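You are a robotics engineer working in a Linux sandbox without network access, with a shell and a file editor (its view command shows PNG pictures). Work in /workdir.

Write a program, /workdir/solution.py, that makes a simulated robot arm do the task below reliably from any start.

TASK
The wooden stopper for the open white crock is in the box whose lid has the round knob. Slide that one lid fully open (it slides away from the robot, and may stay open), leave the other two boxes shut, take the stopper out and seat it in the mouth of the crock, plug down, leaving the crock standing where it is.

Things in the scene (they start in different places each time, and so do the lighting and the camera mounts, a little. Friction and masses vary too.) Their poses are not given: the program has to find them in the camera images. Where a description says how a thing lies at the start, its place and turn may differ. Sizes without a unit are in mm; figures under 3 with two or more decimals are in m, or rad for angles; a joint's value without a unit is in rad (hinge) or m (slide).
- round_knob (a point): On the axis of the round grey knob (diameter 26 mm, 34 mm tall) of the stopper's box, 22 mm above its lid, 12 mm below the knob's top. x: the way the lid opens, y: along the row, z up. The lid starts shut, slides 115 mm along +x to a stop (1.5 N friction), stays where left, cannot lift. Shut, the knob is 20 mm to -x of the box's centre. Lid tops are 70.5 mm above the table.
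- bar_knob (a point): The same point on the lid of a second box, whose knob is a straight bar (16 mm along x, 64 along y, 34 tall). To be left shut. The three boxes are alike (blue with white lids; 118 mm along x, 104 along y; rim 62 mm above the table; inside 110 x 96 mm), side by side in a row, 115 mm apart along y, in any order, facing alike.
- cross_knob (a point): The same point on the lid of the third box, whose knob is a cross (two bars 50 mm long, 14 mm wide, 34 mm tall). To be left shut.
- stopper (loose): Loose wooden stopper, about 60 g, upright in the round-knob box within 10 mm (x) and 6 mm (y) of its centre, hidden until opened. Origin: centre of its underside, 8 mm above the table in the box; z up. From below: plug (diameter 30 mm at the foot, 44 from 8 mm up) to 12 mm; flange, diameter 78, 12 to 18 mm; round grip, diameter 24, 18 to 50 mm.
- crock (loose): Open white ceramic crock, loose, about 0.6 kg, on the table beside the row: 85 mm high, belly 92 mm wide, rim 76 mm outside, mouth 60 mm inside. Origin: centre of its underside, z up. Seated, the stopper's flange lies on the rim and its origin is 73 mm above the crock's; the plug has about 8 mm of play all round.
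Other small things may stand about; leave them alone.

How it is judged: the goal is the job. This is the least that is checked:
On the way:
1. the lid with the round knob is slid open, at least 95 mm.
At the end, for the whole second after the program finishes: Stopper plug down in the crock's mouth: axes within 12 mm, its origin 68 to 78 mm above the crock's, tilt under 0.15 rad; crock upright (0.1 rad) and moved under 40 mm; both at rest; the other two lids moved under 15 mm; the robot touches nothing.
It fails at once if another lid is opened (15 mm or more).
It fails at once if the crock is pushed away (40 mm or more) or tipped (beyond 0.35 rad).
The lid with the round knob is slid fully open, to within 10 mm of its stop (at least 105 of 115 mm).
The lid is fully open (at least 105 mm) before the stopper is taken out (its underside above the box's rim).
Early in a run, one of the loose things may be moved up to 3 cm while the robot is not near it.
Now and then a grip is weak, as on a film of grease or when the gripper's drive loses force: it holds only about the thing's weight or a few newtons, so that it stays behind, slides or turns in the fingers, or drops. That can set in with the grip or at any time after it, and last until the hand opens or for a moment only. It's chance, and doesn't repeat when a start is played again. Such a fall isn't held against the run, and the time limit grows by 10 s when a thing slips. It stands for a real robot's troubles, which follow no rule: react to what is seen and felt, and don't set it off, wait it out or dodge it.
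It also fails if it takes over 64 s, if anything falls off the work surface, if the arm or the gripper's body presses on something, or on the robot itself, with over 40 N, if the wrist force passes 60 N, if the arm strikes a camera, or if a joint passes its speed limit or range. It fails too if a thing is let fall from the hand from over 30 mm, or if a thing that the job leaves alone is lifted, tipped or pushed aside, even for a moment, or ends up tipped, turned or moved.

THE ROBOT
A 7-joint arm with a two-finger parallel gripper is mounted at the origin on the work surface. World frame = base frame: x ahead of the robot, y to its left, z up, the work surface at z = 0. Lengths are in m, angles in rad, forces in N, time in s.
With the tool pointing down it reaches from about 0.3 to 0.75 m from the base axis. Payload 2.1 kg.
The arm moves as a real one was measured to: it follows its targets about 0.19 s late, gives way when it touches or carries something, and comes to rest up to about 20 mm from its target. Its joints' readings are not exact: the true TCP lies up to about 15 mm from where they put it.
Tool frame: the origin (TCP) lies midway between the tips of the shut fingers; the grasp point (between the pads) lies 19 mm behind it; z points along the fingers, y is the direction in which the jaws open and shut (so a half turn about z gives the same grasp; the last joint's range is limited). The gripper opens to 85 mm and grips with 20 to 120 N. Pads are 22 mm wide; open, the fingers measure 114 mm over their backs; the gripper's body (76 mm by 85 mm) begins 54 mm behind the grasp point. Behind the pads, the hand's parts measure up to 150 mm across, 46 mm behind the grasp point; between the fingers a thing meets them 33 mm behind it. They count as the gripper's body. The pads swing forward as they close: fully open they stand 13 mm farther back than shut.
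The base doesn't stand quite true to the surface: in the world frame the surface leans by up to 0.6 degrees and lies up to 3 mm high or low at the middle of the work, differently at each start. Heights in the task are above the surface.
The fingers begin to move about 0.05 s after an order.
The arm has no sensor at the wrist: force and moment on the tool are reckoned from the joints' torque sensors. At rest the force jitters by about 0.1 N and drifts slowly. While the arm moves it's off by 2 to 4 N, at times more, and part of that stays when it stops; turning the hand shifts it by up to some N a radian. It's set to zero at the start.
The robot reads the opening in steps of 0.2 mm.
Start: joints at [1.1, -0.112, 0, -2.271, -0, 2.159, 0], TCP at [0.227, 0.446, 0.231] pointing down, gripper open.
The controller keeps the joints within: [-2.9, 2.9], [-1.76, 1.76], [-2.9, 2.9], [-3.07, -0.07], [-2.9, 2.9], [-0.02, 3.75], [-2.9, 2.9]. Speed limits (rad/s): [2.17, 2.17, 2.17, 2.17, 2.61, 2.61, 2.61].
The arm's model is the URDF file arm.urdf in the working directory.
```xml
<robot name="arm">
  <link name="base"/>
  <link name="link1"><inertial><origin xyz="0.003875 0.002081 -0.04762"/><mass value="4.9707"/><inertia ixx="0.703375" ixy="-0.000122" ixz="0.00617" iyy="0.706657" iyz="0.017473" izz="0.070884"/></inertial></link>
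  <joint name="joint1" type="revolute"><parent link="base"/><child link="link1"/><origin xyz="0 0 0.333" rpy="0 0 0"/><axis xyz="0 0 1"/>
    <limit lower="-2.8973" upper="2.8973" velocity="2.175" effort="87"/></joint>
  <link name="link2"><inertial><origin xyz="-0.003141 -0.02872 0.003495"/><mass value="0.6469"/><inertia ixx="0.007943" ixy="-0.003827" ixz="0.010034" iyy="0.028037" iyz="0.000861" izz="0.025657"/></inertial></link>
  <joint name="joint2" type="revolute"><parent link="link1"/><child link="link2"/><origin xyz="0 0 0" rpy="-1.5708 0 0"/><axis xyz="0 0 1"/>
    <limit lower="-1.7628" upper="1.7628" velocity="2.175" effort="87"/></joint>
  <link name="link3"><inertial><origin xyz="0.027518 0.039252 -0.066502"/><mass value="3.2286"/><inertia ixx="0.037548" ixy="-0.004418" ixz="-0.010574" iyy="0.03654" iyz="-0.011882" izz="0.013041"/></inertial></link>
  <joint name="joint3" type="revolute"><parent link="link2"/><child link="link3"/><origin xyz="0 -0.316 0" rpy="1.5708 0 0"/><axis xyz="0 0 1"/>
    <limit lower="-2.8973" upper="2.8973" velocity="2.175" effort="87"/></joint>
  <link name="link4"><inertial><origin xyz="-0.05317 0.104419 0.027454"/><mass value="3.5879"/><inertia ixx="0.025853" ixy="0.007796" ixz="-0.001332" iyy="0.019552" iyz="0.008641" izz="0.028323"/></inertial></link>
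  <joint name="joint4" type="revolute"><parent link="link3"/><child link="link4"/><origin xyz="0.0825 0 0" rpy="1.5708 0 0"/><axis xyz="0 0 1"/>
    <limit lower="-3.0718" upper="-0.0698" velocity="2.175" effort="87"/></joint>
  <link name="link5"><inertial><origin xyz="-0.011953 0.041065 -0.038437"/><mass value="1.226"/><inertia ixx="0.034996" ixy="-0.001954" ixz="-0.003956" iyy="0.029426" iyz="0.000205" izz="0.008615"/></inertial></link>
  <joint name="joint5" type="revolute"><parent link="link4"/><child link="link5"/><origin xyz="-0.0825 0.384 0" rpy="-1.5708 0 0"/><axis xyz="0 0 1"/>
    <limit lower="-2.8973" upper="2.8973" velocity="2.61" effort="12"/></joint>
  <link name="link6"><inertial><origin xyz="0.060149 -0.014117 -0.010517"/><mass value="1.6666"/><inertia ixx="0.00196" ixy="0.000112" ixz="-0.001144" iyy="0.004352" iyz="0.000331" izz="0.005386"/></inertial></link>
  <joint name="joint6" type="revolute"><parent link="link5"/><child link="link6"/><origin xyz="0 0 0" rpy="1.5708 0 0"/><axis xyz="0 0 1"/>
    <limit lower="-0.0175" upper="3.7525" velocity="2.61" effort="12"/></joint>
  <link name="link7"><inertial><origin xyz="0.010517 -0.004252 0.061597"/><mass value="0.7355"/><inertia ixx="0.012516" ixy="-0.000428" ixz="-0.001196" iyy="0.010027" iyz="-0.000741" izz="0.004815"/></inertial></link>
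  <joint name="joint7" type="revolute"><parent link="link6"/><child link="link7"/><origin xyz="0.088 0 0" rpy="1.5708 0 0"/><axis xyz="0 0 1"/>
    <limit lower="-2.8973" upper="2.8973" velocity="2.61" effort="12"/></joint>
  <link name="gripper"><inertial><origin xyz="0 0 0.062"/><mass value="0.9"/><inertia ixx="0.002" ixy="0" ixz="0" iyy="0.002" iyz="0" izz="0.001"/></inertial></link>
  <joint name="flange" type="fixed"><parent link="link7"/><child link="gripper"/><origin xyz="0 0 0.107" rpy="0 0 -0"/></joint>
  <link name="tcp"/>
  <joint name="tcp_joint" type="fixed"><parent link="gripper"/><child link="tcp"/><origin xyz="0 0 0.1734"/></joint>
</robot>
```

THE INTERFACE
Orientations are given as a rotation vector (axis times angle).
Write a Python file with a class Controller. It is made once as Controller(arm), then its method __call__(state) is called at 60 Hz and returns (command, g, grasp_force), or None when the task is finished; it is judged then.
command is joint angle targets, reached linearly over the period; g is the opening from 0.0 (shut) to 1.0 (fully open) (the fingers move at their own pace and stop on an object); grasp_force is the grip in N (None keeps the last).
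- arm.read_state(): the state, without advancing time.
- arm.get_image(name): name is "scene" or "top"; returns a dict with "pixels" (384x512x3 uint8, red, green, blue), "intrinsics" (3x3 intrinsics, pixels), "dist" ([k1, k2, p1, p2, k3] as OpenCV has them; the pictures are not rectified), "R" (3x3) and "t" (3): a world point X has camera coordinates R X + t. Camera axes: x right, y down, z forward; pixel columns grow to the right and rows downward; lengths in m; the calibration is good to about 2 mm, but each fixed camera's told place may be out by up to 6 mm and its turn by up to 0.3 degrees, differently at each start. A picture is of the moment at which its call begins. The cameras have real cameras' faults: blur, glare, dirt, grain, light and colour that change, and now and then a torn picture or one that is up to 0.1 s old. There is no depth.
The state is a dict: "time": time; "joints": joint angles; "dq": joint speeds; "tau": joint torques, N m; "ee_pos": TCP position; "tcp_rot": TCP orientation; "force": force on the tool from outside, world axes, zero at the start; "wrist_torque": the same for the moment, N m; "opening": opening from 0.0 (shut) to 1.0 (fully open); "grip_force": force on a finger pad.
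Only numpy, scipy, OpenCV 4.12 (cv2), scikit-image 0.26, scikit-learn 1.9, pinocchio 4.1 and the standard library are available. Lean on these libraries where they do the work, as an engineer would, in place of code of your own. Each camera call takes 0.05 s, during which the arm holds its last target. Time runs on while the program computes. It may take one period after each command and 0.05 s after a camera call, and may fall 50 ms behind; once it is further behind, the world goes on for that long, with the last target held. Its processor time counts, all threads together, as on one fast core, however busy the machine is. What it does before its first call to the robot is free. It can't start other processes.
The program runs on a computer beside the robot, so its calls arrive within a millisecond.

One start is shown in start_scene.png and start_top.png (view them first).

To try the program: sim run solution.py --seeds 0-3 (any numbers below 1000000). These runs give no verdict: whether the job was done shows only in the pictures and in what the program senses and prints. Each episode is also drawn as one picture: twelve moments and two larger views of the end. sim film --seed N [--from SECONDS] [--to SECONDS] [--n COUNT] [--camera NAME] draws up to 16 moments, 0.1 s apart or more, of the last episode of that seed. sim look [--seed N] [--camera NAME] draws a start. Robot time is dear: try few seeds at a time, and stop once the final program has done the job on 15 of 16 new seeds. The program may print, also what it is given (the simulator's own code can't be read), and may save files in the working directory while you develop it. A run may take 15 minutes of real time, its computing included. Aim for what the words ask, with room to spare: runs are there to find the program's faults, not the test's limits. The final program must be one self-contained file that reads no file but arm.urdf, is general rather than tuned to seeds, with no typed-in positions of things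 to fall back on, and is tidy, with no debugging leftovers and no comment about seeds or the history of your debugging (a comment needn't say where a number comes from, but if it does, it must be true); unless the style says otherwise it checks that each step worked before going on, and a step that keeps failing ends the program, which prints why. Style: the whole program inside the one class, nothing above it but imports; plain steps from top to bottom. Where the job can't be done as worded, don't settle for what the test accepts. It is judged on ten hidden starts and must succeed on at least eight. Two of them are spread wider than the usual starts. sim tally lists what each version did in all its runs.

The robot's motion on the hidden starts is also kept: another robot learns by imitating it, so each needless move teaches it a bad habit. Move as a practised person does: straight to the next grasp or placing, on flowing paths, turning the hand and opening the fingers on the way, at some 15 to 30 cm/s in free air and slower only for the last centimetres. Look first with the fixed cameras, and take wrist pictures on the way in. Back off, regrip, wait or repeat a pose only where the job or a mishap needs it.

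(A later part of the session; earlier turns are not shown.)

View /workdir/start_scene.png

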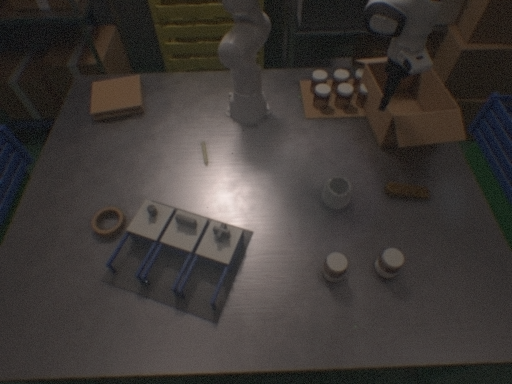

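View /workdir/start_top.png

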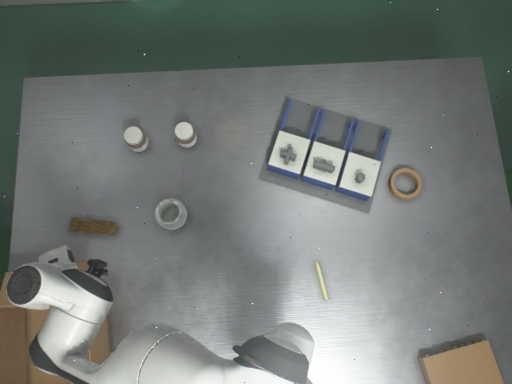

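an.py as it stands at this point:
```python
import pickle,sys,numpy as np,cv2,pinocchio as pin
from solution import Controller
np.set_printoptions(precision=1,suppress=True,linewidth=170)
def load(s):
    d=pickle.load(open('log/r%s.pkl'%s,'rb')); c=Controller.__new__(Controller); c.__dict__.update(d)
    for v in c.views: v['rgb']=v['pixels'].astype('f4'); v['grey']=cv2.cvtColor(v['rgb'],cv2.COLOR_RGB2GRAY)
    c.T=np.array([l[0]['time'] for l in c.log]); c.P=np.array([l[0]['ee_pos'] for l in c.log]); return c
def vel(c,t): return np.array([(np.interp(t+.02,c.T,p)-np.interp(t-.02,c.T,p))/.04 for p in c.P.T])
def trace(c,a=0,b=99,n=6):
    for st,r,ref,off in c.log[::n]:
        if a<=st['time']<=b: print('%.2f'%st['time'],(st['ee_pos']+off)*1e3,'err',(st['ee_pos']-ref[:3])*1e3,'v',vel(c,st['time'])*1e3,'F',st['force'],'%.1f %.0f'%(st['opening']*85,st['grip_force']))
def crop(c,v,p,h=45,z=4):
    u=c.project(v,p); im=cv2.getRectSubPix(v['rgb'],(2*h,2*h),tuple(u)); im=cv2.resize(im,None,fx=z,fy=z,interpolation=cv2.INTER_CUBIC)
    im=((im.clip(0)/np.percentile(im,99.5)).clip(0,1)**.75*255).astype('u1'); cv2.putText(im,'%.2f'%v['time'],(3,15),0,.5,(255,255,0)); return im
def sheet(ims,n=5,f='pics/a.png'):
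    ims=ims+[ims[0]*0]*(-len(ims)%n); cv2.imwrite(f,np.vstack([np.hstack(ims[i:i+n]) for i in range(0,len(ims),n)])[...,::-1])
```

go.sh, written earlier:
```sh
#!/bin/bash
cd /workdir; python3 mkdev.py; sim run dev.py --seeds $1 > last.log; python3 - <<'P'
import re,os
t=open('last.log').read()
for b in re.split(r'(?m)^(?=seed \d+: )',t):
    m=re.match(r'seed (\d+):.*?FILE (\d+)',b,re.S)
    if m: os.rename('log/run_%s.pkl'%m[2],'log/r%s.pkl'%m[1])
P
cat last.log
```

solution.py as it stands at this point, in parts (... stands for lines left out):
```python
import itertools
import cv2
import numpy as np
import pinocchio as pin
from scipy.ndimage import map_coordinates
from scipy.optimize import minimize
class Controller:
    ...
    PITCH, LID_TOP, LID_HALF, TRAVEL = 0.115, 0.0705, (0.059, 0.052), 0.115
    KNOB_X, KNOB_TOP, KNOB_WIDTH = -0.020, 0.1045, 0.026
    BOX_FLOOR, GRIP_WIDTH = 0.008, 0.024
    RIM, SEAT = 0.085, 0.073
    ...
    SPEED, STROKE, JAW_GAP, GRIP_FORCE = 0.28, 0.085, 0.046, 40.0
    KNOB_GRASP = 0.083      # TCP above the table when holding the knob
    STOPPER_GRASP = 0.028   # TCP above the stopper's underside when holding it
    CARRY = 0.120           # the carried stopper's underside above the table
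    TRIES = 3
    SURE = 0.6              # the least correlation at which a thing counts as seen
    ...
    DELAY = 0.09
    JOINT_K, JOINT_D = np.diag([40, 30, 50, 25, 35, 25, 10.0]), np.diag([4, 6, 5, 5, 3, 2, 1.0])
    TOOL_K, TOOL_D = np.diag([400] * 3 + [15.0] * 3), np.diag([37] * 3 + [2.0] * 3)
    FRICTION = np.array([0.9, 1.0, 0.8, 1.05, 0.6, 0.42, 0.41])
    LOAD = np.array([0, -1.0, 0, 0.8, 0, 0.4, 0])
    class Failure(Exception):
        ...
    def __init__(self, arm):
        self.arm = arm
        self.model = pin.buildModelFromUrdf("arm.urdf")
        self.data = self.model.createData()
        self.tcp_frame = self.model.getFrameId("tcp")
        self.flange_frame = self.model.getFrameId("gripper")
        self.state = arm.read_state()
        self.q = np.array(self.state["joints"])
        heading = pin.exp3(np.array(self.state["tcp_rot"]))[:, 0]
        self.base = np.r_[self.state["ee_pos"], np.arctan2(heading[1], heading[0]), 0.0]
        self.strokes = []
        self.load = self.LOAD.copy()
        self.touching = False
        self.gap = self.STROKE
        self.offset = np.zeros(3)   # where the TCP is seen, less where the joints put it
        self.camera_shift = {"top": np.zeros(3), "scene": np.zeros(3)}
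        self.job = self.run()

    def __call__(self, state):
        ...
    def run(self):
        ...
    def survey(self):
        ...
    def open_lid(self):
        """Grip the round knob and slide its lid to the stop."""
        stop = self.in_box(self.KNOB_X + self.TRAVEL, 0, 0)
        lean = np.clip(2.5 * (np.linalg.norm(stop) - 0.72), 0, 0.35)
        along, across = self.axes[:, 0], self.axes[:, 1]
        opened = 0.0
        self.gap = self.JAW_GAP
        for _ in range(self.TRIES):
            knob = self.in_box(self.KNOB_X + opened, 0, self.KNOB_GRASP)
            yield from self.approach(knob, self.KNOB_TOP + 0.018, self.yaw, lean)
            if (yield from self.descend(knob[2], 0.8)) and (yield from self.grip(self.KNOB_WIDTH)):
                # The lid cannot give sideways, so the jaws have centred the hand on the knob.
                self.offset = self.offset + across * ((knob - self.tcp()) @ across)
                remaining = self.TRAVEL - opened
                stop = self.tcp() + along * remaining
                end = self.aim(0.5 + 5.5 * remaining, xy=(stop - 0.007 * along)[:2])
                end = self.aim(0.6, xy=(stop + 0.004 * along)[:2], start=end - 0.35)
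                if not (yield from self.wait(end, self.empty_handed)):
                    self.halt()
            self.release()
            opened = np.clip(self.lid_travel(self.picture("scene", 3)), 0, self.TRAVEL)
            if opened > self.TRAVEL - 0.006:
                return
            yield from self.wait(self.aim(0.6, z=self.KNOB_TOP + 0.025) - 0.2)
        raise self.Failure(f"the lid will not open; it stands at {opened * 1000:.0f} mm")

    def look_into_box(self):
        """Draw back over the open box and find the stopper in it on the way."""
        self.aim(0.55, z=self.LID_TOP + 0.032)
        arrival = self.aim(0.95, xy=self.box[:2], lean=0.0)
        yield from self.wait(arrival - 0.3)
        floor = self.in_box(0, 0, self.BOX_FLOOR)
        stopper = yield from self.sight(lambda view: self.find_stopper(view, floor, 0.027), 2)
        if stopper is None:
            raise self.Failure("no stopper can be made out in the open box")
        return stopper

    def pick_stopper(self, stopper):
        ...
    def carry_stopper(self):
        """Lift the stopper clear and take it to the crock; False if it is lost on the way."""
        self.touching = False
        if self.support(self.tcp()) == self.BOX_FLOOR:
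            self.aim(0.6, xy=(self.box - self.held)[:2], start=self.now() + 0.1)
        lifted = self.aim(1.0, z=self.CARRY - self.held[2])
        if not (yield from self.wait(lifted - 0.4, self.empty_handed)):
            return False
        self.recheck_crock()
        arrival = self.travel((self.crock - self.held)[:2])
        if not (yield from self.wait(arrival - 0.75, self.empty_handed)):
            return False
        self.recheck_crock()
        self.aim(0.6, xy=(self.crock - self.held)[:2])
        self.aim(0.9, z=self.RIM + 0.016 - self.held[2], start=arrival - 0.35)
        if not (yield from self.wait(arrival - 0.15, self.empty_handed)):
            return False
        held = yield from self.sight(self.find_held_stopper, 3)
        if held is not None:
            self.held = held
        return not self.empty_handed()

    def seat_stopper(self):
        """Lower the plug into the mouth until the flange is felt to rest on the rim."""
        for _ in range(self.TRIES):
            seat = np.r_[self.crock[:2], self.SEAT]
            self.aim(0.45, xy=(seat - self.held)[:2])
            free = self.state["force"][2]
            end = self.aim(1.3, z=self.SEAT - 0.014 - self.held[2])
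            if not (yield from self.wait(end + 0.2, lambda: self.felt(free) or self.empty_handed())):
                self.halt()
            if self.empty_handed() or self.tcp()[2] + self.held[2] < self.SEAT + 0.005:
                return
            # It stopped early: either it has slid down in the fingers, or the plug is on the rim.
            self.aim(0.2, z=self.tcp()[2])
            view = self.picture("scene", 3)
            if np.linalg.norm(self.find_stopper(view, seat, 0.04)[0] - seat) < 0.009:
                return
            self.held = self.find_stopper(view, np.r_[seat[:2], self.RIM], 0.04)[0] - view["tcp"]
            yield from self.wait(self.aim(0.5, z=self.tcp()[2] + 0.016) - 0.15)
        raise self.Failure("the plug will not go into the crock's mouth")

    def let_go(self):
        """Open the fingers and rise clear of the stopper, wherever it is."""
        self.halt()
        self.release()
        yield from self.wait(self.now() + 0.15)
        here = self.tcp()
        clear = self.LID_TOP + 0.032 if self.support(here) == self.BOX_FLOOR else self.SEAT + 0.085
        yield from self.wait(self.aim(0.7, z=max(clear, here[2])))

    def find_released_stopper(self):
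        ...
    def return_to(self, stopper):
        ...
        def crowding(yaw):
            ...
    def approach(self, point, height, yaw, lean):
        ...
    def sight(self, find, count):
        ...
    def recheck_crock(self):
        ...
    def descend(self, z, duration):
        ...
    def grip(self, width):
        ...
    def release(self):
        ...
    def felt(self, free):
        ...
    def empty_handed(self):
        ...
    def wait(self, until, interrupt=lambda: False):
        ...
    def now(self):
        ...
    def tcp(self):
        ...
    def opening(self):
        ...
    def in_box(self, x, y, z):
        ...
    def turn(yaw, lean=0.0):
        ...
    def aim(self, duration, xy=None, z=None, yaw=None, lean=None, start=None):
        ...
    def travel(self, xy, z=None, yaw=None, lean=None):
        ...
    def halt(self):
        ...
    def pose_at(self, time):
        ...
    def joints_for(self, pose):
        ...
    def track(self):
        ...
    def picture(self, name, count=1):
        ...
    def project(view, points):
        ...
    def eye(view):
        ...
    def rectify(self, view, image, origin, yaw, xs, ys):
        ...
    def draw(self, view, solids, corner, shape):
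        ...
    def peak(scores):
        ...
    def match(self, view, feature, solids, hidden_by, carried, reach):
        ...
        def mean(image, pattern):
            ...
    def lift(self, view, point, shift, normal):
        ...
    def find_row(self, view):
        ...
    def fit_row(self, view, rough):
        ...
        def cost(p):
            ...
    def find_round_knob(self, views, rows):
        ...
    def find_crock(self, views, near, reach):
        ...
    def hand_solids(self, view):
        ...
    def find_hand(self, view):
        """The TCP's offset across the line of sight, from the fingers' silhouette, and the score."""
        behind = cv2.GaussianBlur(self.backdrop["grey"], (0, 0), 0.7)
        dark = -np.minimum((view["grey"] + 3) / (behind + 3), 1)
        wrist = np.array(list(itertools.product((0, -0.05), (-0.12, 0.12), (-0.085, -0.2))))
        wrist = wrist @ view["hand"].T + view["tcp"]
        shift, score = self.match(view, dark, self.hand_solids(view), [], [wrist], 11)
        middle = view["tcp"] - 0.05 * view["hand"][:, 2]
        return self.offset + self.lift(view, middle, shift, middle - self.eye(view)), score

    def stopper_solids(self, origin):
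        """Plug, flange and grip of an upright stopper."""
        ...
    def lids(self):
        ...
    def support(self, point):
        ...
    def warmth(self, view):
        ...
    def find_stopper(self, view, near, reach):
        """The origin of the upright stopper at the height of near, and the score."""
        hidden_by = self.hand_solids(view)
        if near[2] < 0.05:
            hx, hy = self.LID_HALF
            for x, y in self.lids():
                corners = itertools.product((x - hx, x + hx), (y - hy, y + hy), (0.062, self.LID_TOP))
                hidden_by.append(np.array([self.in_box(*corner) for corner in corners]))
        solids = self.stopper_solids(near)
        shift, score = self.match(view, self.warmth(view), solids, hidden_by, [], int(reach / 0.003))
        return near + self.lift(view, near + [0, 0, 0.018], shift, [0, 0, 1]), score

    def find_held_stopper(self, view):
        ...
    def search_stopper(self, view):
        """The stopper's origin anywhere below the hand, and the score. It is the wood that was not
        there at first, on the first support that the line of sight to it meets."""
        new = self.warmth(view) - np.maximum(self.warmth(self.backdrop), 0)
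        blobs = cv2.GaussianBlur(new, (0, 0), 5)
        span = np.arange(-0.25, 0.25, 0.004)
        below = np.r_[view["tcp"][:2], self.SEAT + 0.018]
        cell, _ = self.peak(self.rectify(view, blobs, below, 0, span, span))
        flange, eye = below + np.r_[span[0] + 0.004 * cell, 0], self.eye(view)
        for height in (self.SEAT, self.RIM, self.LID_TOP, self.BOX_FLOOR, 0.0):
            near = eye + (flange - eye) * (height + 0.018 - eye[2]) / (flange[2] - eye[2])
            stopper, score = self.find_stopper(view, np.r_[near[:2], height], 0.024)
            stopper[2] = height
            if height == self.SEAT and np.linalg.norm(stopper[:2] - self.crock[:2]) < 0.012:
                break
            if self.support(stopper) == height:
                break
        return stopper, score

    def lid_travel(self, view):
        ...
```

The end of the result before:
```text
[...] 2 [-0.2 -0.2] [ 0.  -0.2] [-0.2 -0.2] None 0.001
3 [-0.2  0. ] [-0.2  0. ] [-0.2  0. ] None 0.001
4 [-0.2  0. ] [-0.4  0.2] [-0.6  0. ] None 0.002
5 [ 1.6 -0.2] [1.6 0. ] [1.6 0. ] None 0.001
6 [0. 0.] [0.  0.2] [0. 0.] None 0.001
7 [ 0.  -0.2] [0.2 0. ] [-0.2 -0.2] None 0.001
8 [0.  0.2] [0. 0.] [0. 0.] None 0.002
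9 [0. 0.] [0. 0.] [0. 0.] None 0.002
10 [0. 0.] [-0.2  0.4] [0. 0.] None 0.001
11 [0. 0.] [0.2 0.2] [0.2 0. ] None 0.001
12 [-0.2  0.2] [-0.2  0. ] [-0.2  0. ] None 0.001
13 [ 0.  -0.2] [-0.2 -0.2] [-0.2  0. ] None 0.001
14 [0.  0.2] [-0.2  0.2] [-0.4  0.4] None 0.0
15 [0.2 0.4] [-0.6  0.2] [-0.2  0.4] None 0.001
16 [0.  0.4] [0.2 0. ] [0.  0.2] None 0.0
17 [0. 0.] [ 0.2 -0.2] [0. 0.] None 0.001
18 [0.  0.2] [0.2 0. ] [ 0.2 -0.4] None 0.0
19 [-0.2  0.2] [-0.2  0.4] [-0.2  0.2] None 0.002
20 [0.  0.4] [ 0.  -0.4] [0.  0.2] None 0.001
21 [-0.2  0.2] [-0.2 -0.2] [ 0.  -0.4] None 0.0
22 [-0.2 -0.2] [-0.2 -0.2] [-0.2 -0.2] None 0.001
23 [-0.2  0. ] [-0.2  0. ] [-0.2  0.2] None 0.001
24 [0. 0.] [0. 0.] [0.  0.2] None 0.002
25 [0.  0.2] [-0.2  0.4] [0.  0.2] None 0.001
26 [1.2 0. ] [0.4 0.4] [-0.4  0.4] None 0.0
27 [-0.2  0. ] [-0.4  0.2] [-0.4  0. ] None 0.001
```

```bash
cd /workdir; python3 - <<'E'
s=open('solution.py').read()
s=s.replace('''            self.release()
            opened''','''            yield from self.release()
            opened''').replace('''        self.release()
        yield from self.wait(self.now() + 0.15)''','''        yield from self.release()
        yield from self.wait(self.now() + 0.12)''').replace('''        self.touching = False

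    def felt''','''        self.touching = False
        yield from self.wait(self.now() + 0.04)

    def felt''')
s=s.replace('''        return near + self.lift(view, near + [0, 0, 0.018], shift, [0, 0, 1]), score
''','''        move = self.lift(view, near + [0, 0, 0.018], shift, [0, 0, 1])
        return near + move * [1, 1, 0], score
''').replace('''            stopper[2] = height
''','')
open('solution.py','w').write(s)
E
./go.sh 8,11,21,24 || true
```

```text
seed 8: ran (13.72 s, 0.29 s of it while the program computed)
  peaks (forces smoothed over 0.04 s; joint_speed as a share of its limit): {'wrist_N': 13.62, 'joint_speed': 0.33}
  printed:
    0.30 find_round_knob 1 0.723
    0.30 find_crock [508.4, 213.8, 0.0]
    0.61 survey None tcp [226.7, 445.5, 230.2] F [ 0.3 -0.  -0.1] gap 85.0
    3.19 find_hand [-3.8, 7.9, 2.6] 0.882
    3.29 find_hand [-0.9, 2.9, 0.5] 0.891
    3.39 find_hand [1.1, 2.0, -1.1] 0.880
    4.14 descend True tcp [457.0, -57.7, 84.2] F [-1.3  4.5 -0.4] gap 46.1
    4.42 grip True tcp [457.2, -56.1, 82.8] F [-2.6  5.7  0.4] gap 24.8
    6.01 lid_travel 0.115
    6.01 open_lid None tcp [570.7, -38.4, 83.0] F [-1.9  3.3  0.7] gap 45.0
    6.83 look_into_box [473.7, -54.4, 8.0] tcp [483.1, -52.8, 103.6] F [-0.8  4.8 -0.9] gap 46.1
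    7.74 descend True tcp [472.9, -53.7, 36.2] F [-1.   4.8  0.8] gap 46.1
    8.06 grip True tcp [473.1, -53.8, 35.7] F [-1.6  3.2  0.4] gap 22.0
    8.06 pick_stopper True tcp [473.1, -53.8, 35.7] F [-1.6  3.2  0.4] gap 22.0
    8.71 find_crock [508.4, 213.8, 0.0]
    9.68 find_crock [508.2, 213.8, 0.0]
    10.28 find_held_stopper [4.6, -5.5, -27.7] 0.951
    10.38 find_held_stopper [5.3, -5.6, -27.7] 0.948
    10.47 find_held_stopper [4.9, -5.6, -27.7] 0.948
    10.47 carry_stopper True tcp [507.2, 212.4, 141.8] F [-0.4  4.2  0. ] gap 22.0
    11.34 seat_stopper None tcp [502.9, 219.9, 100.6] F [-12.1   1.7  36.7] gap 22.0
    12.28 search_stopper [507.8, 215.3, 73.0] 0.960
    12.43 search_stopper [508.1, 215.5, 73.0] 0.960
    12.43 find_released_stopper [508.1, 215.5, 73.0] tcp [504.2, 220.4, 160.4] F [-1.7  4.4 -0. ] gap 46.1
    FILE 1799221810298585656
seed 11: ran (14.27 s, 0.14 s of it while the program computed)
  peaks (forces smoothed over 0.04 s; joint_speed as a share of its limit): {'wrist_N': 8.39, 'joint_speed': 0.39}
  printed:
    0.30 find_round_knob 2 0.863
    0.30 find_crock [533.6, 265.2, 0.0]
    0.46 survey None tcp [226.7, 445.5, 230.2] F [ 0.2 -0.1  0. ] gap 85.0
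    3.34 find_hand [-8.5, 5.8, 4.3] 0.838
    3.44 find_hand [-9.3, 6.9, 4.5] 0.824
    3.54 find_hand [-8.8, 6.1, 4.3] 0.834
    4.31 descend True tcp [586.7, -82.4, 83.5] F [-1.2  0.5  0.9] gap 46.1
    4.61 grip True tcp [589.4, -79.2, 83.2] F [0.9 4.  1.4] gap 24.8
    6.19 lid_travel 0.115
    6.19 open_lid None tcp [672.7, -159.9, 84.2] F [-2.2  2.3  1.7] gap 45.0
    6.99 look_into_box [602.0, -101.5, 8.0] tcp [607.6, -101.4, 103.5] F [-1.2  1.5  0.8] gap 46.1
    7.89 descend True tcp [601.1, -100.5, 36.8] F [-1.7  2.7  0.9] gap 46.1
    8.21 grip True tcp [602.6, -101.0, 36.9] F [-0.5  0.8 -0.1] gap 22.1
    8.21 pick_stopper True tcp [602.6, -101.0, 36.9] F [-0.5  0.8 -0.1] gap 22.1
    8.86 find_crock [533.2, 265.6, 0.0]
    10.19 find_crock [533.6, 264.8, 0.0]
    10.79 find_held_stopper [0.1, -10.9, -28.9] 0.891
    10.89 find_held_stopper [0.8, -11.3, -28.9] 0.870
    10.99 find_held_stopper [0.8, -11.3, -28.9] 0.855
    10.99 carry_stopper True tcp [533.8, 264.4, 143.7] F [-0.1  0.8  1.4] gap 22.7
    11.89 seat_stopper None tcp [533.0, 277.3, 99.9] F [-2.5  0.4  8.6] gap 22.9
    12.82 search_stopper [537.9, 272.1, 73.0] 0.937
    12.97 search_stopper [538.8, 272.4, 73.0] 0.952
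    12.97 find_released_stopper [538.8, 272.4, 73.0] tcp [533.8, 277.2, 160.9] F [-0.3  2.6 -0.9] gap 46.1
    FILE 1799221817255264042
seed 21: ran (13.77 s, 0.23 s of it while the program computed)
  peaks (forces smoothed over 0.04 s; joint_speed as a share of its limit): {'wrist_N': 11.27, 'joint_speed': 0.4}
  printed:
    0.30 find_round_knob 2 0.710
    0.30 find_crock [446.8, 259.8, 0.0]
    0.55 survey None tcp [226.7, 445.5, 230.2] F [-0.1 -0.1 -0. ] gap 85.0
    3.15 find_hand [0.9, 3.0, -0.1] 0.622
    3.25 find_hand [0.9, 3.1, -0.1] 0.608
    3.35 find_hand [1.2, 3.3, -0.2] 0.610
    4.12 descend True tcp [656.7, 90.2, 84.0] F [ 1.3 -0.8  1.7] gap 46.1
    4.40 grip True tcp [656.7, 90.7, 82.9] F [ 1.7 -0.3  3.3] gap 24.8
    5.98 lid_travel 0.115
    5.98 open_lid None tcp [762.3, 42.2, 83.0] F [-0.5 -0.7  0.7] gap 45.0
    6.78 look_into_box [669.0, 90.4, 8.0] tcp [682.8, 77.7, 103.4] F [ 0.5 -1.2  0.6] gap 46.1
    7.68 descend True tcp [667.6, 89.5, 36.6] F [ 1.8 -0.2  0.1] gap 46.1
    8.00 grip True tcp [668.0, 89.7, 36.3] F [ 0.6 -0.5 -0.3] gap 22.0
    8.00 pick_stopper True tcp [668.0, 89.7, 36.3] F [ 0.6 -0.5 -0.3] gap 22.0
    8.65 find_crock None
    9.70 find_crock None
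    10.30 find_held_stopper [0.4, -1.5, -28.3] 0.943
    10.40 find_held_stopper [0.4, -1.5, -28.3] 0.941
    10.50 find_held_stopper [0.7, -2.2, -28.3] 0.933
    10.50 carry_stopper True tcp [445.4, 258.1, 145.0] F [ 1.1 -3.2 -0.4] gap 22.0
    11.38 seat_stopper None tcp [446.1, 260.4, 100.6] F [ 0.3 -2.9  5.4] gap 22.0
    12.32 search_stopper [446.9, 259.0, 73.0] 0.961
    12.47 search_stopper [446.6, 258.4, 73.0] 0.963
    12.47 find_released_stopper [446.6, 258.4, 73.0] tcp [447.4, 261.6, 160.5] F [ 2.4  0.5 -0. ] gap 46.1
    FILE 1799221815656921187
seed 24: ran (15.86 s, 0.16 s of it while the program computed)
  peaks (forces smoothed over 0.04 s; joint_speed as a share of its limit): {'wrist_N': 16.18, 'joint_speed': 0.43}
  printed:
    0.30 find_round_knob 0 0.689
    0.30 find_crock [526.4, 360.8, 0.0]
    0.47 survey None tcp [226.7, 445.5, 230.2] F [-0.1 -0.1 -0.1] gap 85.0
    3.83 find_hand [-3.9, 14.9, -2.3] 0.817
    3.92 find_hand [-4.0, 14.4, -2.0] 0.824
    4.03 find_hand [-4.4, 14.2, -1.6] 0.823
    4.78 descend True tcp [360.5, -312.7, 83.4] F [-0.1  0.9  0.2] gap 46.1
    5.06 grip True tcp [361.4, -310.9, 82.4] F [-1.7  4.8  0.1] gap 24.6
    6.64 lid_travel 0.116
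    6.64 open_lid None tcp [476.2, -317.8, 83.3] F [-0.7  0.8  1.1] gap 44.8
    7.46 look_into_box [373.6, -313.5, 8.0] tcp [387.9, -312.3, 103.6] F [-0.7  0.7 -0.6] gap 46.1
    8.36 descend True tcp [373.4, -312.8, 36.6] F [0.3 2.5 0.3] gap 46.1
    8.68 grip True tcp [373.7, -313.1, 35.9] F [ 0.9  1.1 -0.6] gap 21.8
    8.68 pick_stopper True tcp [373.7, -313.1, 35.9] F [ 0.9  1.1 -0.6] gap 21.8
    9.32 find_crock [526.4, 360.8, 0.0]
    11.79 find_crock [526.4, 361.0, 0.0]
    12.39 find_held_stopper [-0.4, -17.3, -27.9] 0.872
    12.49 find_held_stopper [-0.3, -14.4, -27.9] 0.898
    12.59 find_held_stopper [-0.6, -14.0, -27.9] 0.893
    12.59 carry_stopper True tcp [527.1, 360.0, 141.5] F [1.4 1.1 0.6] gap 22.9
    13.47 seat_stopper None tcp [527.2, 376.0, 100.9] F [-1.7 -0.9  7.9] gap 23.2
    14.41 search_stopper [523.1, 369.2, 73.0] 0.950
    14.56 search_stopper [523.1, 369.5, 73.0] 0.958
    14.56 find_released_stopper [523.1, 369.5, 73.0] tcp [528.2, 375.2, 161.3] F [ 0.2  1.3 -0.5] gap 46.1
    FILE 1799221843811613742
seed 8 drawn, picture: /workdir/pics/film_36_8.png
seed 11 drawn, picture: /workdir/pics/film_36_11.png
seed 21 drawn, picture: /workdir/pics/film_36_21.png
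seed 24 drawn, picture: /workdir/pics/film_36_24.png
4 run
```

```bash
cd /workdir; python3 - <<'E'
from an import *
ims=[]
for s in(8,11,21,24):
    c=load(s); V=c.views
    ims+=[crop(c,v,v['tcp']) for v in [V[4],V[5],V[8],V[9],V[12],V[-1]]]
    print(s,len(V)); 
    if s in(8,24): trace(c,10.2 if s==8 else 9,14,3 if s==8 else 6)
sheet(ims,6)
E
```

View /workdir/pics/a.png

```text
8 15
10.29 [507.7 212.2 145.5] err [ 0.   0.9 -1.2] v [  7.8  22.6 -18. ] F [-1.4  3.7 -0.1] 22.0 39
10.39 [507.8 212.7 143.6] err [-0.1 -0.9 -0.9] v [ -5.9  -2.9 -21.3] F [-1.5  2.8 -1.1] 22.0 39
10.49 [507.1 212.4 141.4] err [-0.8 -1.3  0.3] v [ -7.9  -2.8 -23.9] F [-1.3  4.  -0.4] 22.0 39
10.54 [506.7 212.2 140.1] err [-1.2 -1.5  1.1] v [ -8.9  -3.2 -27.4] F [-1.1  4.1  0.3] 22.0 39
10.59 [506.3 212.1 138.6] err [-1.6 -1.6  1.8] v [ -3.6   1.1 -31.3] F [-1.4  4.7  0.9] 22.0 39
10.64 [506.3 212.4 136.9] err [-1.5 -1.5  2.1] v [  0.1  11.4 -38.2] F [-0.6  4.3  1.9] 22.0 39
10.69 [506.2 213.3 134.8] err [-1.1 -1.1  2. ] v [ -4.3  23.2 -46.1] F [-1.2  4.1  0.6] 22.0 39
10.74 [505.8 214.7 132.3] err [-0.8 -0.7  1.5] v [-13.6  31.5 -52.4] F [0.4 3.2 0.6] 22.0 39
10.79 [504.9 216.4 129.6] err [-0.8 -0.2  0.8] v [-21.9  33.  -55.5] F [-0.9  4.3  0.3] 22.0 39
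10.84 [503.7 217.9 126.8] err [-1.   0.1 -0.1] v [-23.5  27.3 -54.6] F [-0.6  2.7  0. ] 22.0 39
10.89 [502.6 219.  124.2] err [-1.4  0.3 -0.8] v [-17.4  16.7 -50.7] F [-0.9  3.2  0.3] 22.0 39
10.94 [502.  219.5 121.8] err [-1.6  0.3 -1.1] v [ -6.    4.2 -45.8] F [-1.5  4.4  0.8] 22.0 39
10.99 [502.  219.6 119.6] err [-1.5  0.2 -1.1] v [  3.   -0.1 -42.5] F [-1.5  5.4  1.1] 22.0 39
11.04 [502.2 219.6 117.5] err [-1.2  0.3 -0.7] v [  6.5   2.8 -42.9] F [-2.1  4.8  1.1] 22.0 39
11.09 [502.6 219.8 115.3] err [-0.9  0.4 -0.1] v [  7.4   3.2 -46.3] F [-0.8  4.6 -0.7] 22.0 39
11.14 [502.9 219.9 112.8] err [-0.5  0.6  0.5] v [  5.4   2.4 -51.9] F [-1.9  5.1 -1.2] 22.0 39
11.19 [503.1 220.  110.1] err [-0.3  0.6  0.9] v [  2.    0.8 -58.2] F [-1.8  5.4  0. ] 22.0 39
11.24 [503.1 220.  107. ] err [-0.3  0.6  1.1] v [ -1.3  -0.5 -63.2] F [-1.4  4.9 -1.1] 22.0 39
11.29 [503.  220.  103.8] err [-0.4  0.6  1. ] v [ -3.1  -1.3 -65.6] F [-1.4  4.8  0.4] 22.0 39
11.34 [502.9 219.9 100.6] err [-0.6  0.5  2.8] v [  7.    3.  -32.5] F [-12.1   1.7  36.7] 22.0 44
11.39 [504.  220.4 100.8] err [0.5 1.  4.1] v [17.   6.4  0.7] F [-2.1  4.   3.6] 22.0 40
11.44 [504.3 220.5 100.1] err [0.9 1.1 5.6] v [  2.7   1.1 -26.2] F [-2.4  5.1  0.6] 28.0 0
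11.49 [504.2 220.5  98.4] err [0.8 1.1 5.8] v [ -5.7  -2.5 -36.9] F [-1.4  3.5 -0.6] 35.3 0
11.54 [503.8 220.3  96.5] err [0.3 0.9 4.5] v [-12.3  -5.4 -38.8] F [-1.   3.  -0.1] 42.7 0
11.59 [503.2 220.   94.6] err [-0.2  0.7  2.6] v [  0.7   0.3 -16.5] F [-4.1  3.  18.4] 45.9 11
11.64 [503.5 220.2  94.9] err [0.1 0.8 2.8] v [2.4 1.  5.2] F [-1.1  4.6  4. ] 46.1 2
11.69 [503.6 220.2  95.1] err [0.2 0.8 2.5] v [3.4 1.4 8.5] F [-1.3  4.3  1.4] 46.1 1
11.74 [503.9 220.3  95.8] err [0.4 0.9 1.2] v [ 8.9  3.9 22.4] F [-1.1  3.9  0.2] 46.1 0
11.79 [504.6 220.6  97.6] err [ 1.1  1.2 -0.8] v [19.1  8.3 50.1] F [-1.6  3.3 -1.4] 46.1 0
11.84 [505.6 221.1 100.9] err [ 2.2  1.7 -3.2] v [16.3  7.1 85.8] F [-2.2  4.8 -2.4] 46.1 0
11.89 [506.1 221.3 106.2] err [ 2.6  1.9 -5.6] v [  1.7   0.8 125.3] F [-0.8  4.2 -3. ] 46.1 0
11.94 [505.8 221.2 113.4] err [ 2.4  1.8 -7.2] v [ -9.1  -3.8 162.4] F [-1.1  4.7 -3.3] 46.1 0
11.99 [505.3 220.9 122.3] err [ 1.8  1.5 -7.8] v [-11.6  -5.  187.2] F [-2.1  4.4 -2.3] 46.1 0
12.04 [504.8 220.7 131.9] err [ 1.3  1.3 -7. ] v [ -6.9  -3.  193.1] F [-2.3  3.4 -1.5] 46.1 0
12.09 [504.6 220.6 141.3] err [ 1.1  1.2 -5. ] v [ -0.6  -0.2 178.3] F [-2.9  4.5 -2.2] 46.1 0
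12.14 [504.7 220.7 149.5] err [ 1.2  1.3 -2.5] v [  2.4   1.1 145.1] F [-1.7  3.7 -0.2] 46.1 0
12.19 [504.8 220.7 155.6] err [1.3 1.3 0. ] v [ 0.5  0.2 98. ] F [0.2 4.7 0.5] 46.1 0
12.29 [504.9 220.8 161.3] err [1.4 1.4 3.3] v [ 3.8  1.6 19.3] F [-1.8  4.3  0.5] 46.1 0
12.34 [504.9 220.8 161.4] err [1.5 1.4 3.4] v [-3.9 -1.8 -5.5] F [-0.9  4.1  0.6] 46.1 0
11 15
21 15
24 15
9.06 [ 377.  -315.6   48.3] err [ 2.2 -2.3 -3.7] v [ 12.6  -0.1 124.3] F [-1.1  2.8 -3.5] 21.8 39
9.16 [ 378.3 -314.8   64.5] err [ 1.5 -1.9 -4.5] v [ 17.5  10.2 199.8] F [-0.1  2.  -3.6] 21.8 39
9.26 [ 380.5 -314.1   87.2] err [ 1.6 -1.5 -3.2] v [ 20.5   2.9 244.2] F [ 0.7  1.8 -1.7] 21.8 39
9.41 [ 382.1 -314.   121.7] err [ 1.8 -1.6 -0.1] v [ -3.6   1.3 188. ] F [0.8 0.2 0.8] 21.8 39
9.51 [ 380.7 -312.7  136.8] err [ 0.3 -0.7  0.1] v [-14.4  24.2 115.9] F [-0.1 -0.1 -0.8] 21.8 39
9.61 [ 380.4 -308.9  145.2] err [-0.6  0.1  0.1] v [14.  52.8 55.2] F [-0.5  0.4 -1. ] 21.8 39
9.71 [ 383.1 -301.5  148.1] err [ 0.4 -0.2  0.3] v [ 32.  101.4   6.7] F [-1.6 -0.4 -0.9] 21.8 39
9.81 [ 386.2 -288.2  147.7] err [ 0.7 -0.1 -0.2] v [ 33.  163.4  -7.4] F [-0.4 -0.1 -1.1] 21.8 39
9.91 [ 389.8 -269.   147.1] err [ 0.1  0.  -0.9] v [ 39.3 217.3  -3.5] F [ 0.9 -0.2 -0.7] 21.8 39
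10.01 [ 394.2 -245.1  147.2] err [-0.6  0.2 -0.7] v [ 50.1 257.6   5.9] F [-0.9  0.2 -1.2] 21.8 39
10.11 [ 400.  -218.4  148.1] err [-0.6  0.3  0.2] v [ 63.6 273.5  10.4] F [-0.1 -1.2 -2. ] 21.8 39
10.21 [ 406.3 -190.8  149. ] err [-0.3  0.5  1. ] v [ 59.7 277.6   5.5] F [-0.8  0.2  0.3] 21.8 39
10.31 [ 411.9 -163.1  149.2] err [-0.7  0.9  1.2] v [ 52.  275.7  -0.9] F [-1.2  0.1  0.3] 21.8 39
10.41 [ 417.1 -135.8  148.9] err [-1.4  0.9  1. ] v [ 54.  269.6  -2.8] F [ 0.9  1.  -0.6] 21.8 39
10.51 [ 422.8 -109.1  148.7] err [-1.6  0.3  0.8] v [ 60.8 267.5  -1.7] F [-0.6 -0.2 -2.3] 21.8 39
10.61 [429.1 -82.2 148.6] err [-1.2 -0.1  0.7] v [ 61.9 271.2   0.5] F [-0.7  1.1 -1.5] 21.8 39
10.71 [434.7 -54.8 148.8] err [-1.6  0.   0.8] v [ 51.4 276.6   3.1] F [-0.6  0.3 -0.7] 21.8 39
10.81 [440.1 -27.1 149.3] err [-2.1  0.3  1.3] v [ 57.6 275.2   6.3] F [-0.2  0.9 -2. ] 21.8 39
10.91 [446.2   0.2 149.8] err [-1.9  0.3  1.9] v [ 63.7 271.5   3.4] F [ 0.2  0.7 -1. ] 21.8 39
11.01 [452.7  27.2 149.8] err [-1.3  0.   1.9] v [ 66.  269.5  -3.5] F [-0.5  1.3 -0.8] 21.8 39
11.11 [459.3  54.2 149.2] err [-0.6 -0.3  1.2] v [ 66.6 271.   -8.6] F [ 0.1 -0.2 -1.1] 21.8 39
11.21 [466.   81.4 148.3] err [ 0.1 -0.3  0.3] v [ 68.  275.4  -8.4] F [-0.2  0.5 -1.8] 21.8 39
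11.31 [472.9 109.2 147.6] err [ 1.1  0.1 -0.3] v [ 70.  279.1  -4.6] F [-0.1 -0.1 -1.9] 21.8 39
11.41 [479.5 137.  147.3] err [ 1.7  0.6 -0.6] v [ 57.3 276.1  -1.4] F [ 0.6 -0.4 -1.5] 21.8 39
11.51 [484.7 164.3 147.4] err [ 1.   0.6 -0.5] v [ 51.1 271.2   3.6] F [ 0.  -0.7 -1.5] 21.8 39
11.61 [490.2 191.4 148. ] err [0.5 0.3 0. ] v [ 58.7 271.1   6.2] F [-1.4  0.9 -0.8] 21.8 39
11.71 [496.2 218.6 148.5] err [0.7 0.2 0.5] v [ 60.8 272.7   2.2] F [-0.   0.3 -1.9] 21.8 39
11.86 [504.9 259.1 148. ] err [ 0.5 -0.3  0.1] v [ 52.1 254.  -10.1] F [-0.6  2.6 -1.1] 22.9 7
11.96 [510.3 284.3 147.3] err [-0.  -2.1 -0.6] v [ 57.7 260.9  -1.3] F [-0.8  1.2 -0.3] 22.9 7
12.06 [515.9 310.3 147.6] err [ 0.2 -0.9 -0.4] v [ 52.3 251.7   4.5] F [ 0.2  0.3 -1.7] 22.9 7
12.16 [520.4 333.3 147.8] err [ 0.3  1.6 -0.1] v [ 36.8 200.5  -1.3] F [ 0.3  1.6 -0.1] 22.9 7
12.26 [523.4 349.6 147.2] err [ 0.   3.1 -0.7] v [ 23.8 124.   -9.6] F [0.7 1.8 0.6] 22.9 7
12.41 [526.3 360.1 145.1] err [ 0.3  1.8 -1.9] v [ 16.7  26.7 -17.9] F [-0.7  1.4 -1.2] 22.9 7
12.61 [527.  360.  141.1] err [ 0.5 -0.8 -0.3] v [ -5.7  -3.8 -21.9] F [0.3 1.1 0.3] 22.9 7
12.71 [526.3 359.6 138.5] err [-0.2 -1.2  1.3] v [ -8.9  -1.6 -31.9] F [ 1.1  1.  -0.4] 22.9 7
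12.81 [525.5 361.2 134.4] err [-1.  -1.4  1.3] v [ -6.6  38.4 -48.8] F [-0.3  0.1  0.4] 22.9 7
12.91 [524.9 367.  129.2] err [-1.7 -1.1  0.1] v [ -5.2  67.6 -52.5] F [ 0.4  0.7 -0. ] 22.9 7
13.01 [524.6 372.9 124.2] err [-2.1 -0.6 -1. ] v [  0.7  43.1 -46.7] F [-0.2  2.3  0.1] 22.9 7
13.11 [525.1 375.  119.6] err [-1.6 -0.2 -1.3] v [  7.8   3.1 -46.6] F [-1.3  1.3  0.2] 22.9 7
13.21 [526.  375.3 114.9] err [-0.8  0.1 -0.7] v [  8.3   5.6 -48.5] F [1.3 1.3 0.9] 22.9 7
13.31 [526.7 375.8 109.8] err [-0.   0.6  0.3] v [  5.3   3.6 -55.8] F [1.1 1.4 0.3] 22.9 7
13.41 [527.1 376.  104.3] err [0.4 0.8 1.2] v [  1.2   0.8 -53.4] F [-0.   1.9  1.9] 23.0 7
13.51 [527.7 375.9 100.4] err [1.  0.7 3.8] v [18.  -4.6 -1.6] F [-1.7  0.1  7.3] 23.4 8
13.61 [528.7 375.5  99.5] err [1.9 0.3 6.8] v [  3.3 -12.2 -12.1] F [-1.5 -1.2  7.8] 34.2 4
13.71 [528.5 374.   97.9] err [ 1.8 -1.1  6.2] v [  2.4  -5.  -12.1] F [-0.3 -1.9 10.1] 45.9 6
13.81 [528.8 374.   98. ] err [ 2.  -1.2  6. ] v [1.9 1.4 6.5] F [-0.6 -1.4  6.8] 46.1 3
13.91 [528.9 374.2  98.8] err [ 2.2 -1.   2.2] v [ 2.3  5.5 13.9] F [-0.2  0.9 -0. ] 46.1 0
```

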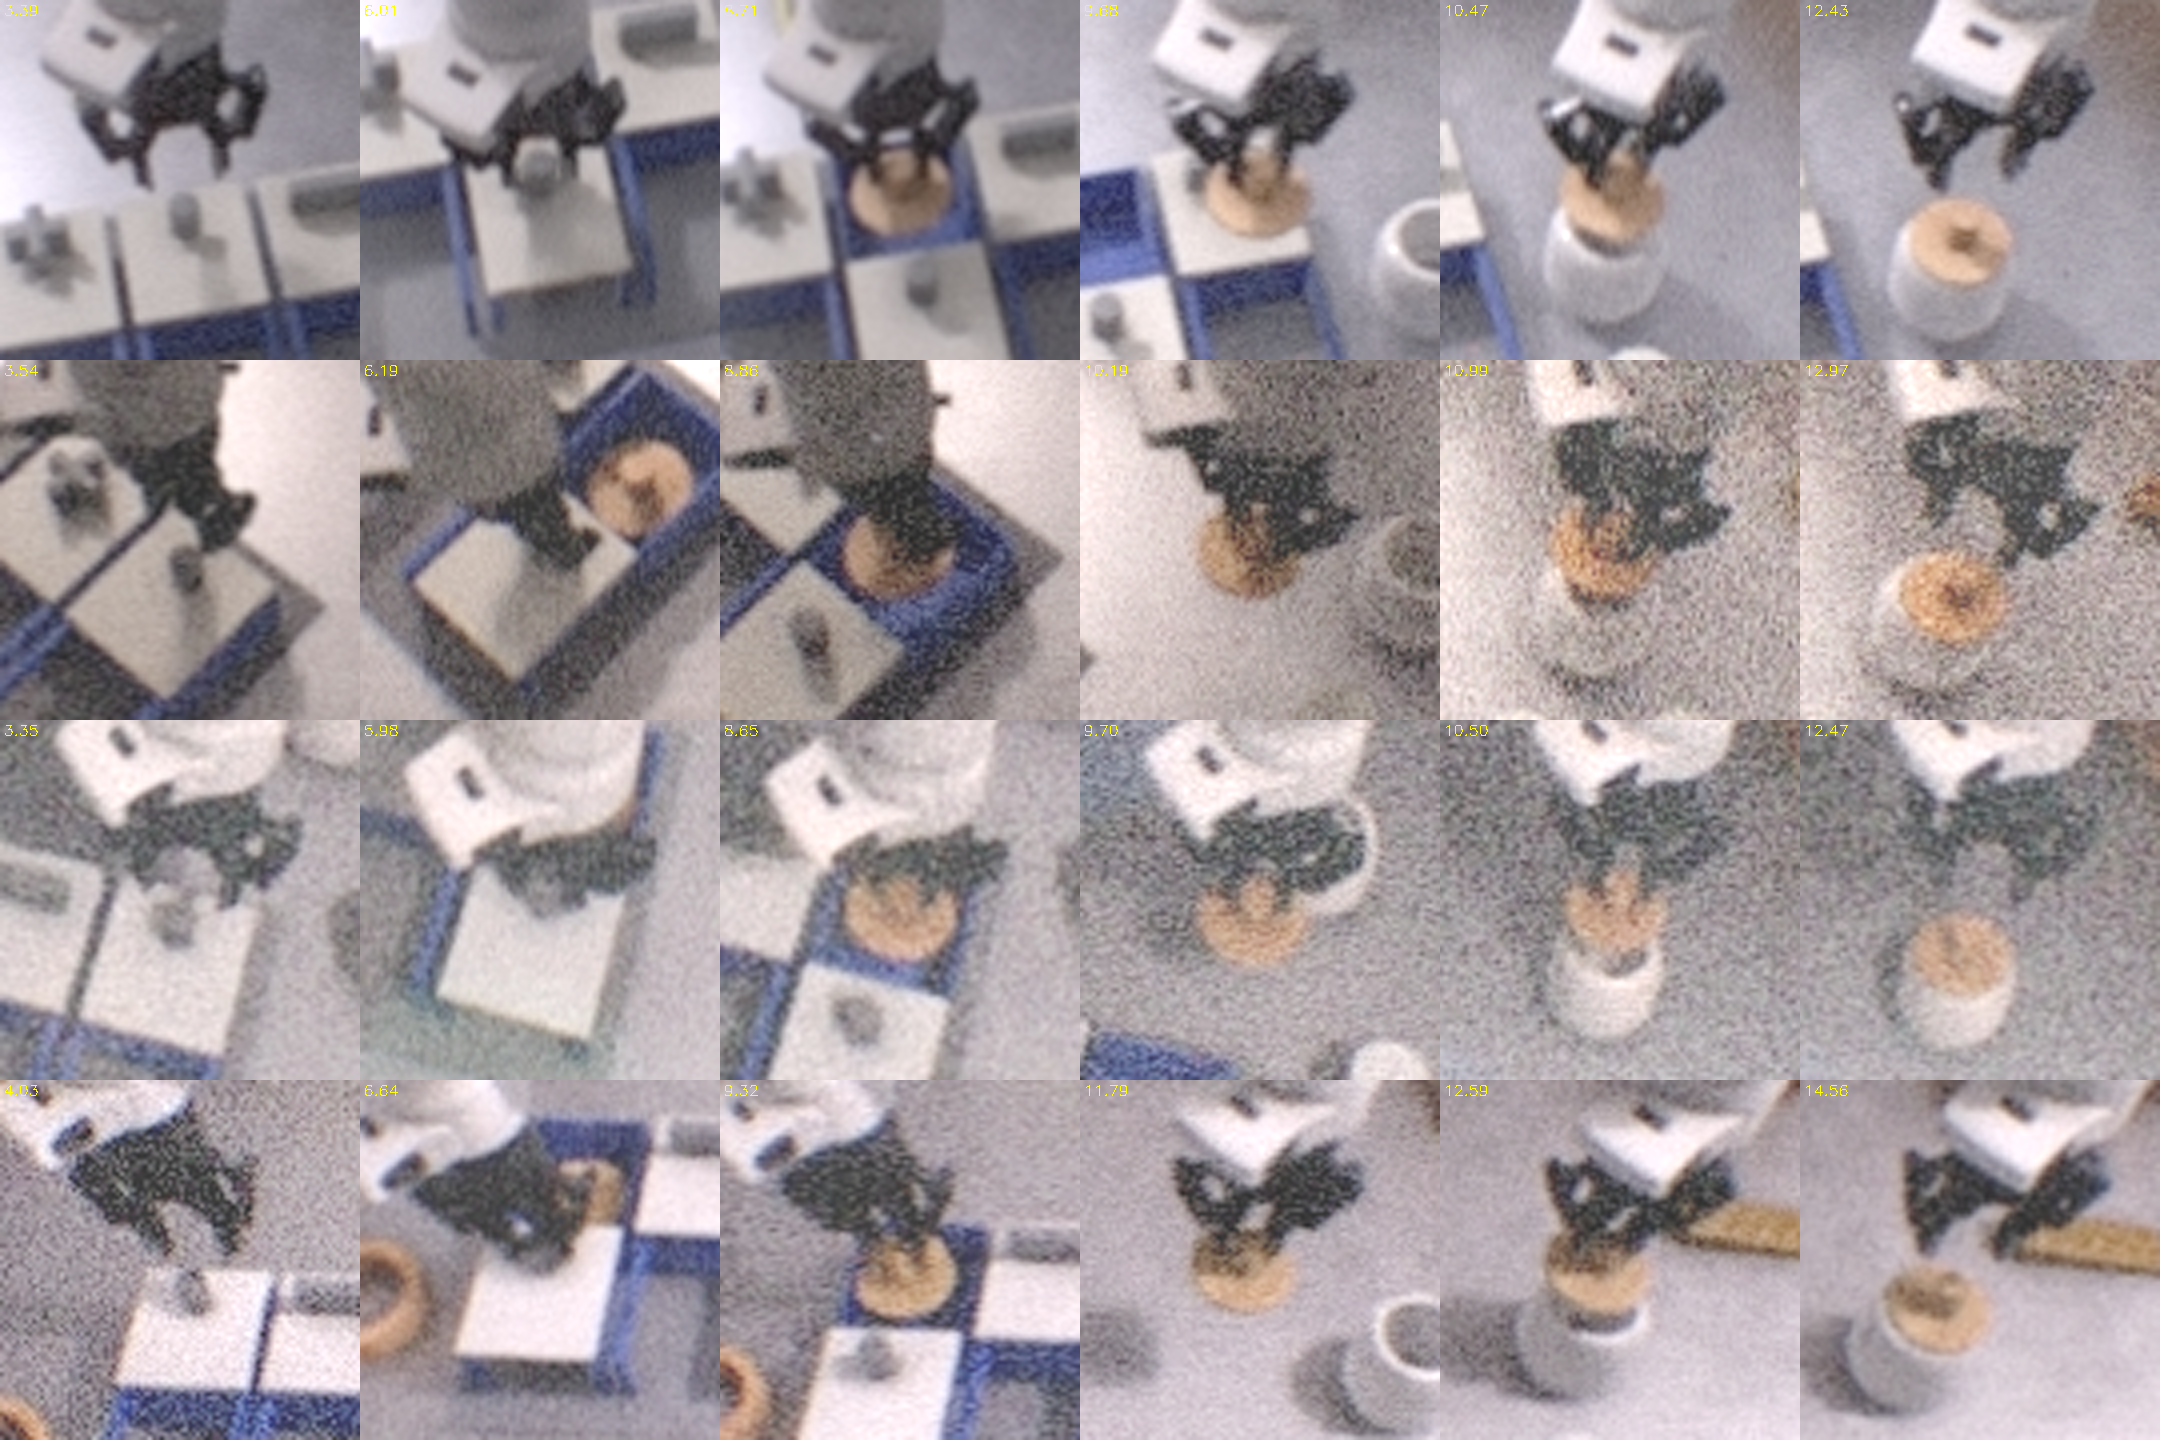

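```bash
cd /workdir; python3 - <<'E'
s=open('solution.py').read()
s=s.replace('''        behind = cv2.GaussianBlur(self.backdrop["grey"], (0, 0), 0.7)
        dark = -np.minimum((view["grey"] + 3) / (behind + 3), 1)
''','''        middle = view["tcp"] - 0.05 * view["hand"][:, 2]
        grey, behind = (cv2.GaussianBlur(v["grey"], (0, 0), 0.7) for v in (view, self.backdrop))
        black = np.percentile(cv2.getRectSubPix(grey, (50, 40), tuple(self.project(view, middle))), 8)
        dark = np.clip((behind - grey) / np.maximum(behind - black, 0.2 * black + 2), 0, 1).astype(np.float32)
''').replace('''[wrist], 11)
        middle = view["tcp"] - 0.05 * view["hand"][:, 2]
''','''[wrist], 11)
''')
open('solution.py','w').write(s)
E
python3 - <<'E'
from an import *
ims=[]
for s in(2,3,8,11,21,24):
    c=load(s); c.backdrop=c.views[1]
    for n,i,a,r,t in c.ev:
        v=c.views[i]; c.offset=v['offset']
        if n=='find_hand': o,sc=c.find_hand(v); print(s,r[0]*1e3,round(r[1],2),o*1e3,round(sc,2))
        if n=='find_held_stopper' or (n=='find_stopper' and a[0][2]>.1): o,sc=c.find_hand(v); print('    at crock',(o-c.offset)*1e3,round(sc,2), (r[0]*1e3))
    v=c.views[-1];o,sc=c.find_hand(v); print('    end',(o-c.offset)*1e3,round(sc,2))
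E
```

```text
2 [ 0.9  2.8 -0.7] 0.84 [ 0.7  2.8 -0.6] 0.9
2 [ 1.1  3.7 -1. ] 0.86 [ 1.1  3.7 -1. ] 0.91
2 [ 1.1  4.3 -1.1] 0.85 [ 1.1  4.6 -1.1] 0.9
    at crock [  4.1 -31.5 -17.2] 0.53 [384.  341.5 120.1]
    at crock [ -7.5 -15.5  -0.3] 0.56 [380.8 351.1 120. ]
    at crock [ -5.2 -12.2  -0.9] 0.51 [378.8 361.8 119.6]
    end [ -3.3 -10.8  -2. ] 0.6
3 [-4.6  8.6  3.8] 0.85 [-4.4  8.5  3.6] 0.92
3 [-4.6  8.3  3.4] 0.86 [-4.4  8.3  3.2] 0.92
3 [-1.8  1.2  1.4] 0.86 [-1.6  1.5  1.2] 0.91
    at crock [ -1.9 -17.   -5.7] 0.83 [437.  309.6 120.8]
    at crock [ -1.4 -17.2  -6.4] 0.77 [435.8 320.8 120. ]
    at crock [ -1.6 -17.7  -6.6] 0.75 [436.4 327.2 118.9]
    end [ -1.6 -18.2  -7.4] 0.84
8 [-3.8  7.9  2.6] 0.88 [-3.8  8.1  2.6] 0.9
8 [-0.9  2.9  0.5] 0.89 [-0.9  2.9  0.5] 0.91
8 [ 1.1  2.  -1.1] 0.88 [ 1.1  2.  -1.1] 0.9
    at crock [ 0.9 -5.4 -2.2] 0.82 [  4.6  -5.5 -27.7]
    at crock [ 1.1 -5.7 -2.4] 0.8 [  5.3  -5.6 -27.7]
    at crock [ 0.8 -6.  -2.3] 0.8 [  4.9  -5.6 -27.7]
    end [ 1.3 -6.4 -2.9] 0.91
11 [-8.5  5.8  4.3] 0.84 [-7.5  5.8  3.7] 0.86
11 [-9.3  6.9  4.5] 0.82 [-8.4  7.1  3.9] 0.84
11 [-8.8  6.1  4.3] 0.83 [-7.5  6.6  3.4] 0.85
    at crock [ 1.7 -5.2 -2.7] 0.83 [  0.1 -10.9 -28.9]
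    at crock [ 2.1 -6.  -3.2] 0.79 [  0.8 -11.3 -28.9]
    at crock [ 2.  -5.2 -2.9] 0.82 [  0.8 -11.3 -28.9]
    end [ 3.  -6.3 -4.1] 0.89
21 [ 0.9  3.  -0.1] 0.62 [ 1.3  2.7 -0.4] 0.72
21 [ 0.9  3.1 -0.1] 0.61 [ 1.1  3.  -0.2] 0.69
21 [ 1.2  3.3 -0.2] 0.61 [ 1.4  3.  -0.3] 0.7
    at crock [-2.4 -1.2  1.5] 0.81 [  0.4  -1.5 -28.3]
    at crock [-2.5 -1.5  1.4] 0.83 [  0.4  -1.5 -28.3]
    at crock [-2.6 -1.2  1.7] 0.82 [  0.7  -2.2 -28.3]
    end [-0.8 -2.2 -0.1] 0.81
24 [-3.9 14.9 -2.3] 0.82 [-4.1 14.9 -2.1] 0.92
24 [-4.  14.4 -2. ] 0.82 [-4.  14.4 -2. ] 0.92
24 [-4.4 14.2 -1.6] 0.82 [-4.6 14.2 -1.4] 0.92
    at crock [ -7.6 -15.9  -2.2] 0.74 [ -0.4 -17.3 -27.9]
    at crock [ -6.4 -13.4  -2. ] 0.7 [ -0.3 -14.4 -27.9]
    at crock [ -6.8 -13.2  -1.6] 0.71 [ -0.6 -14.  -27.9]
    end [ -6.  -14.   -2.9] 0.9
```

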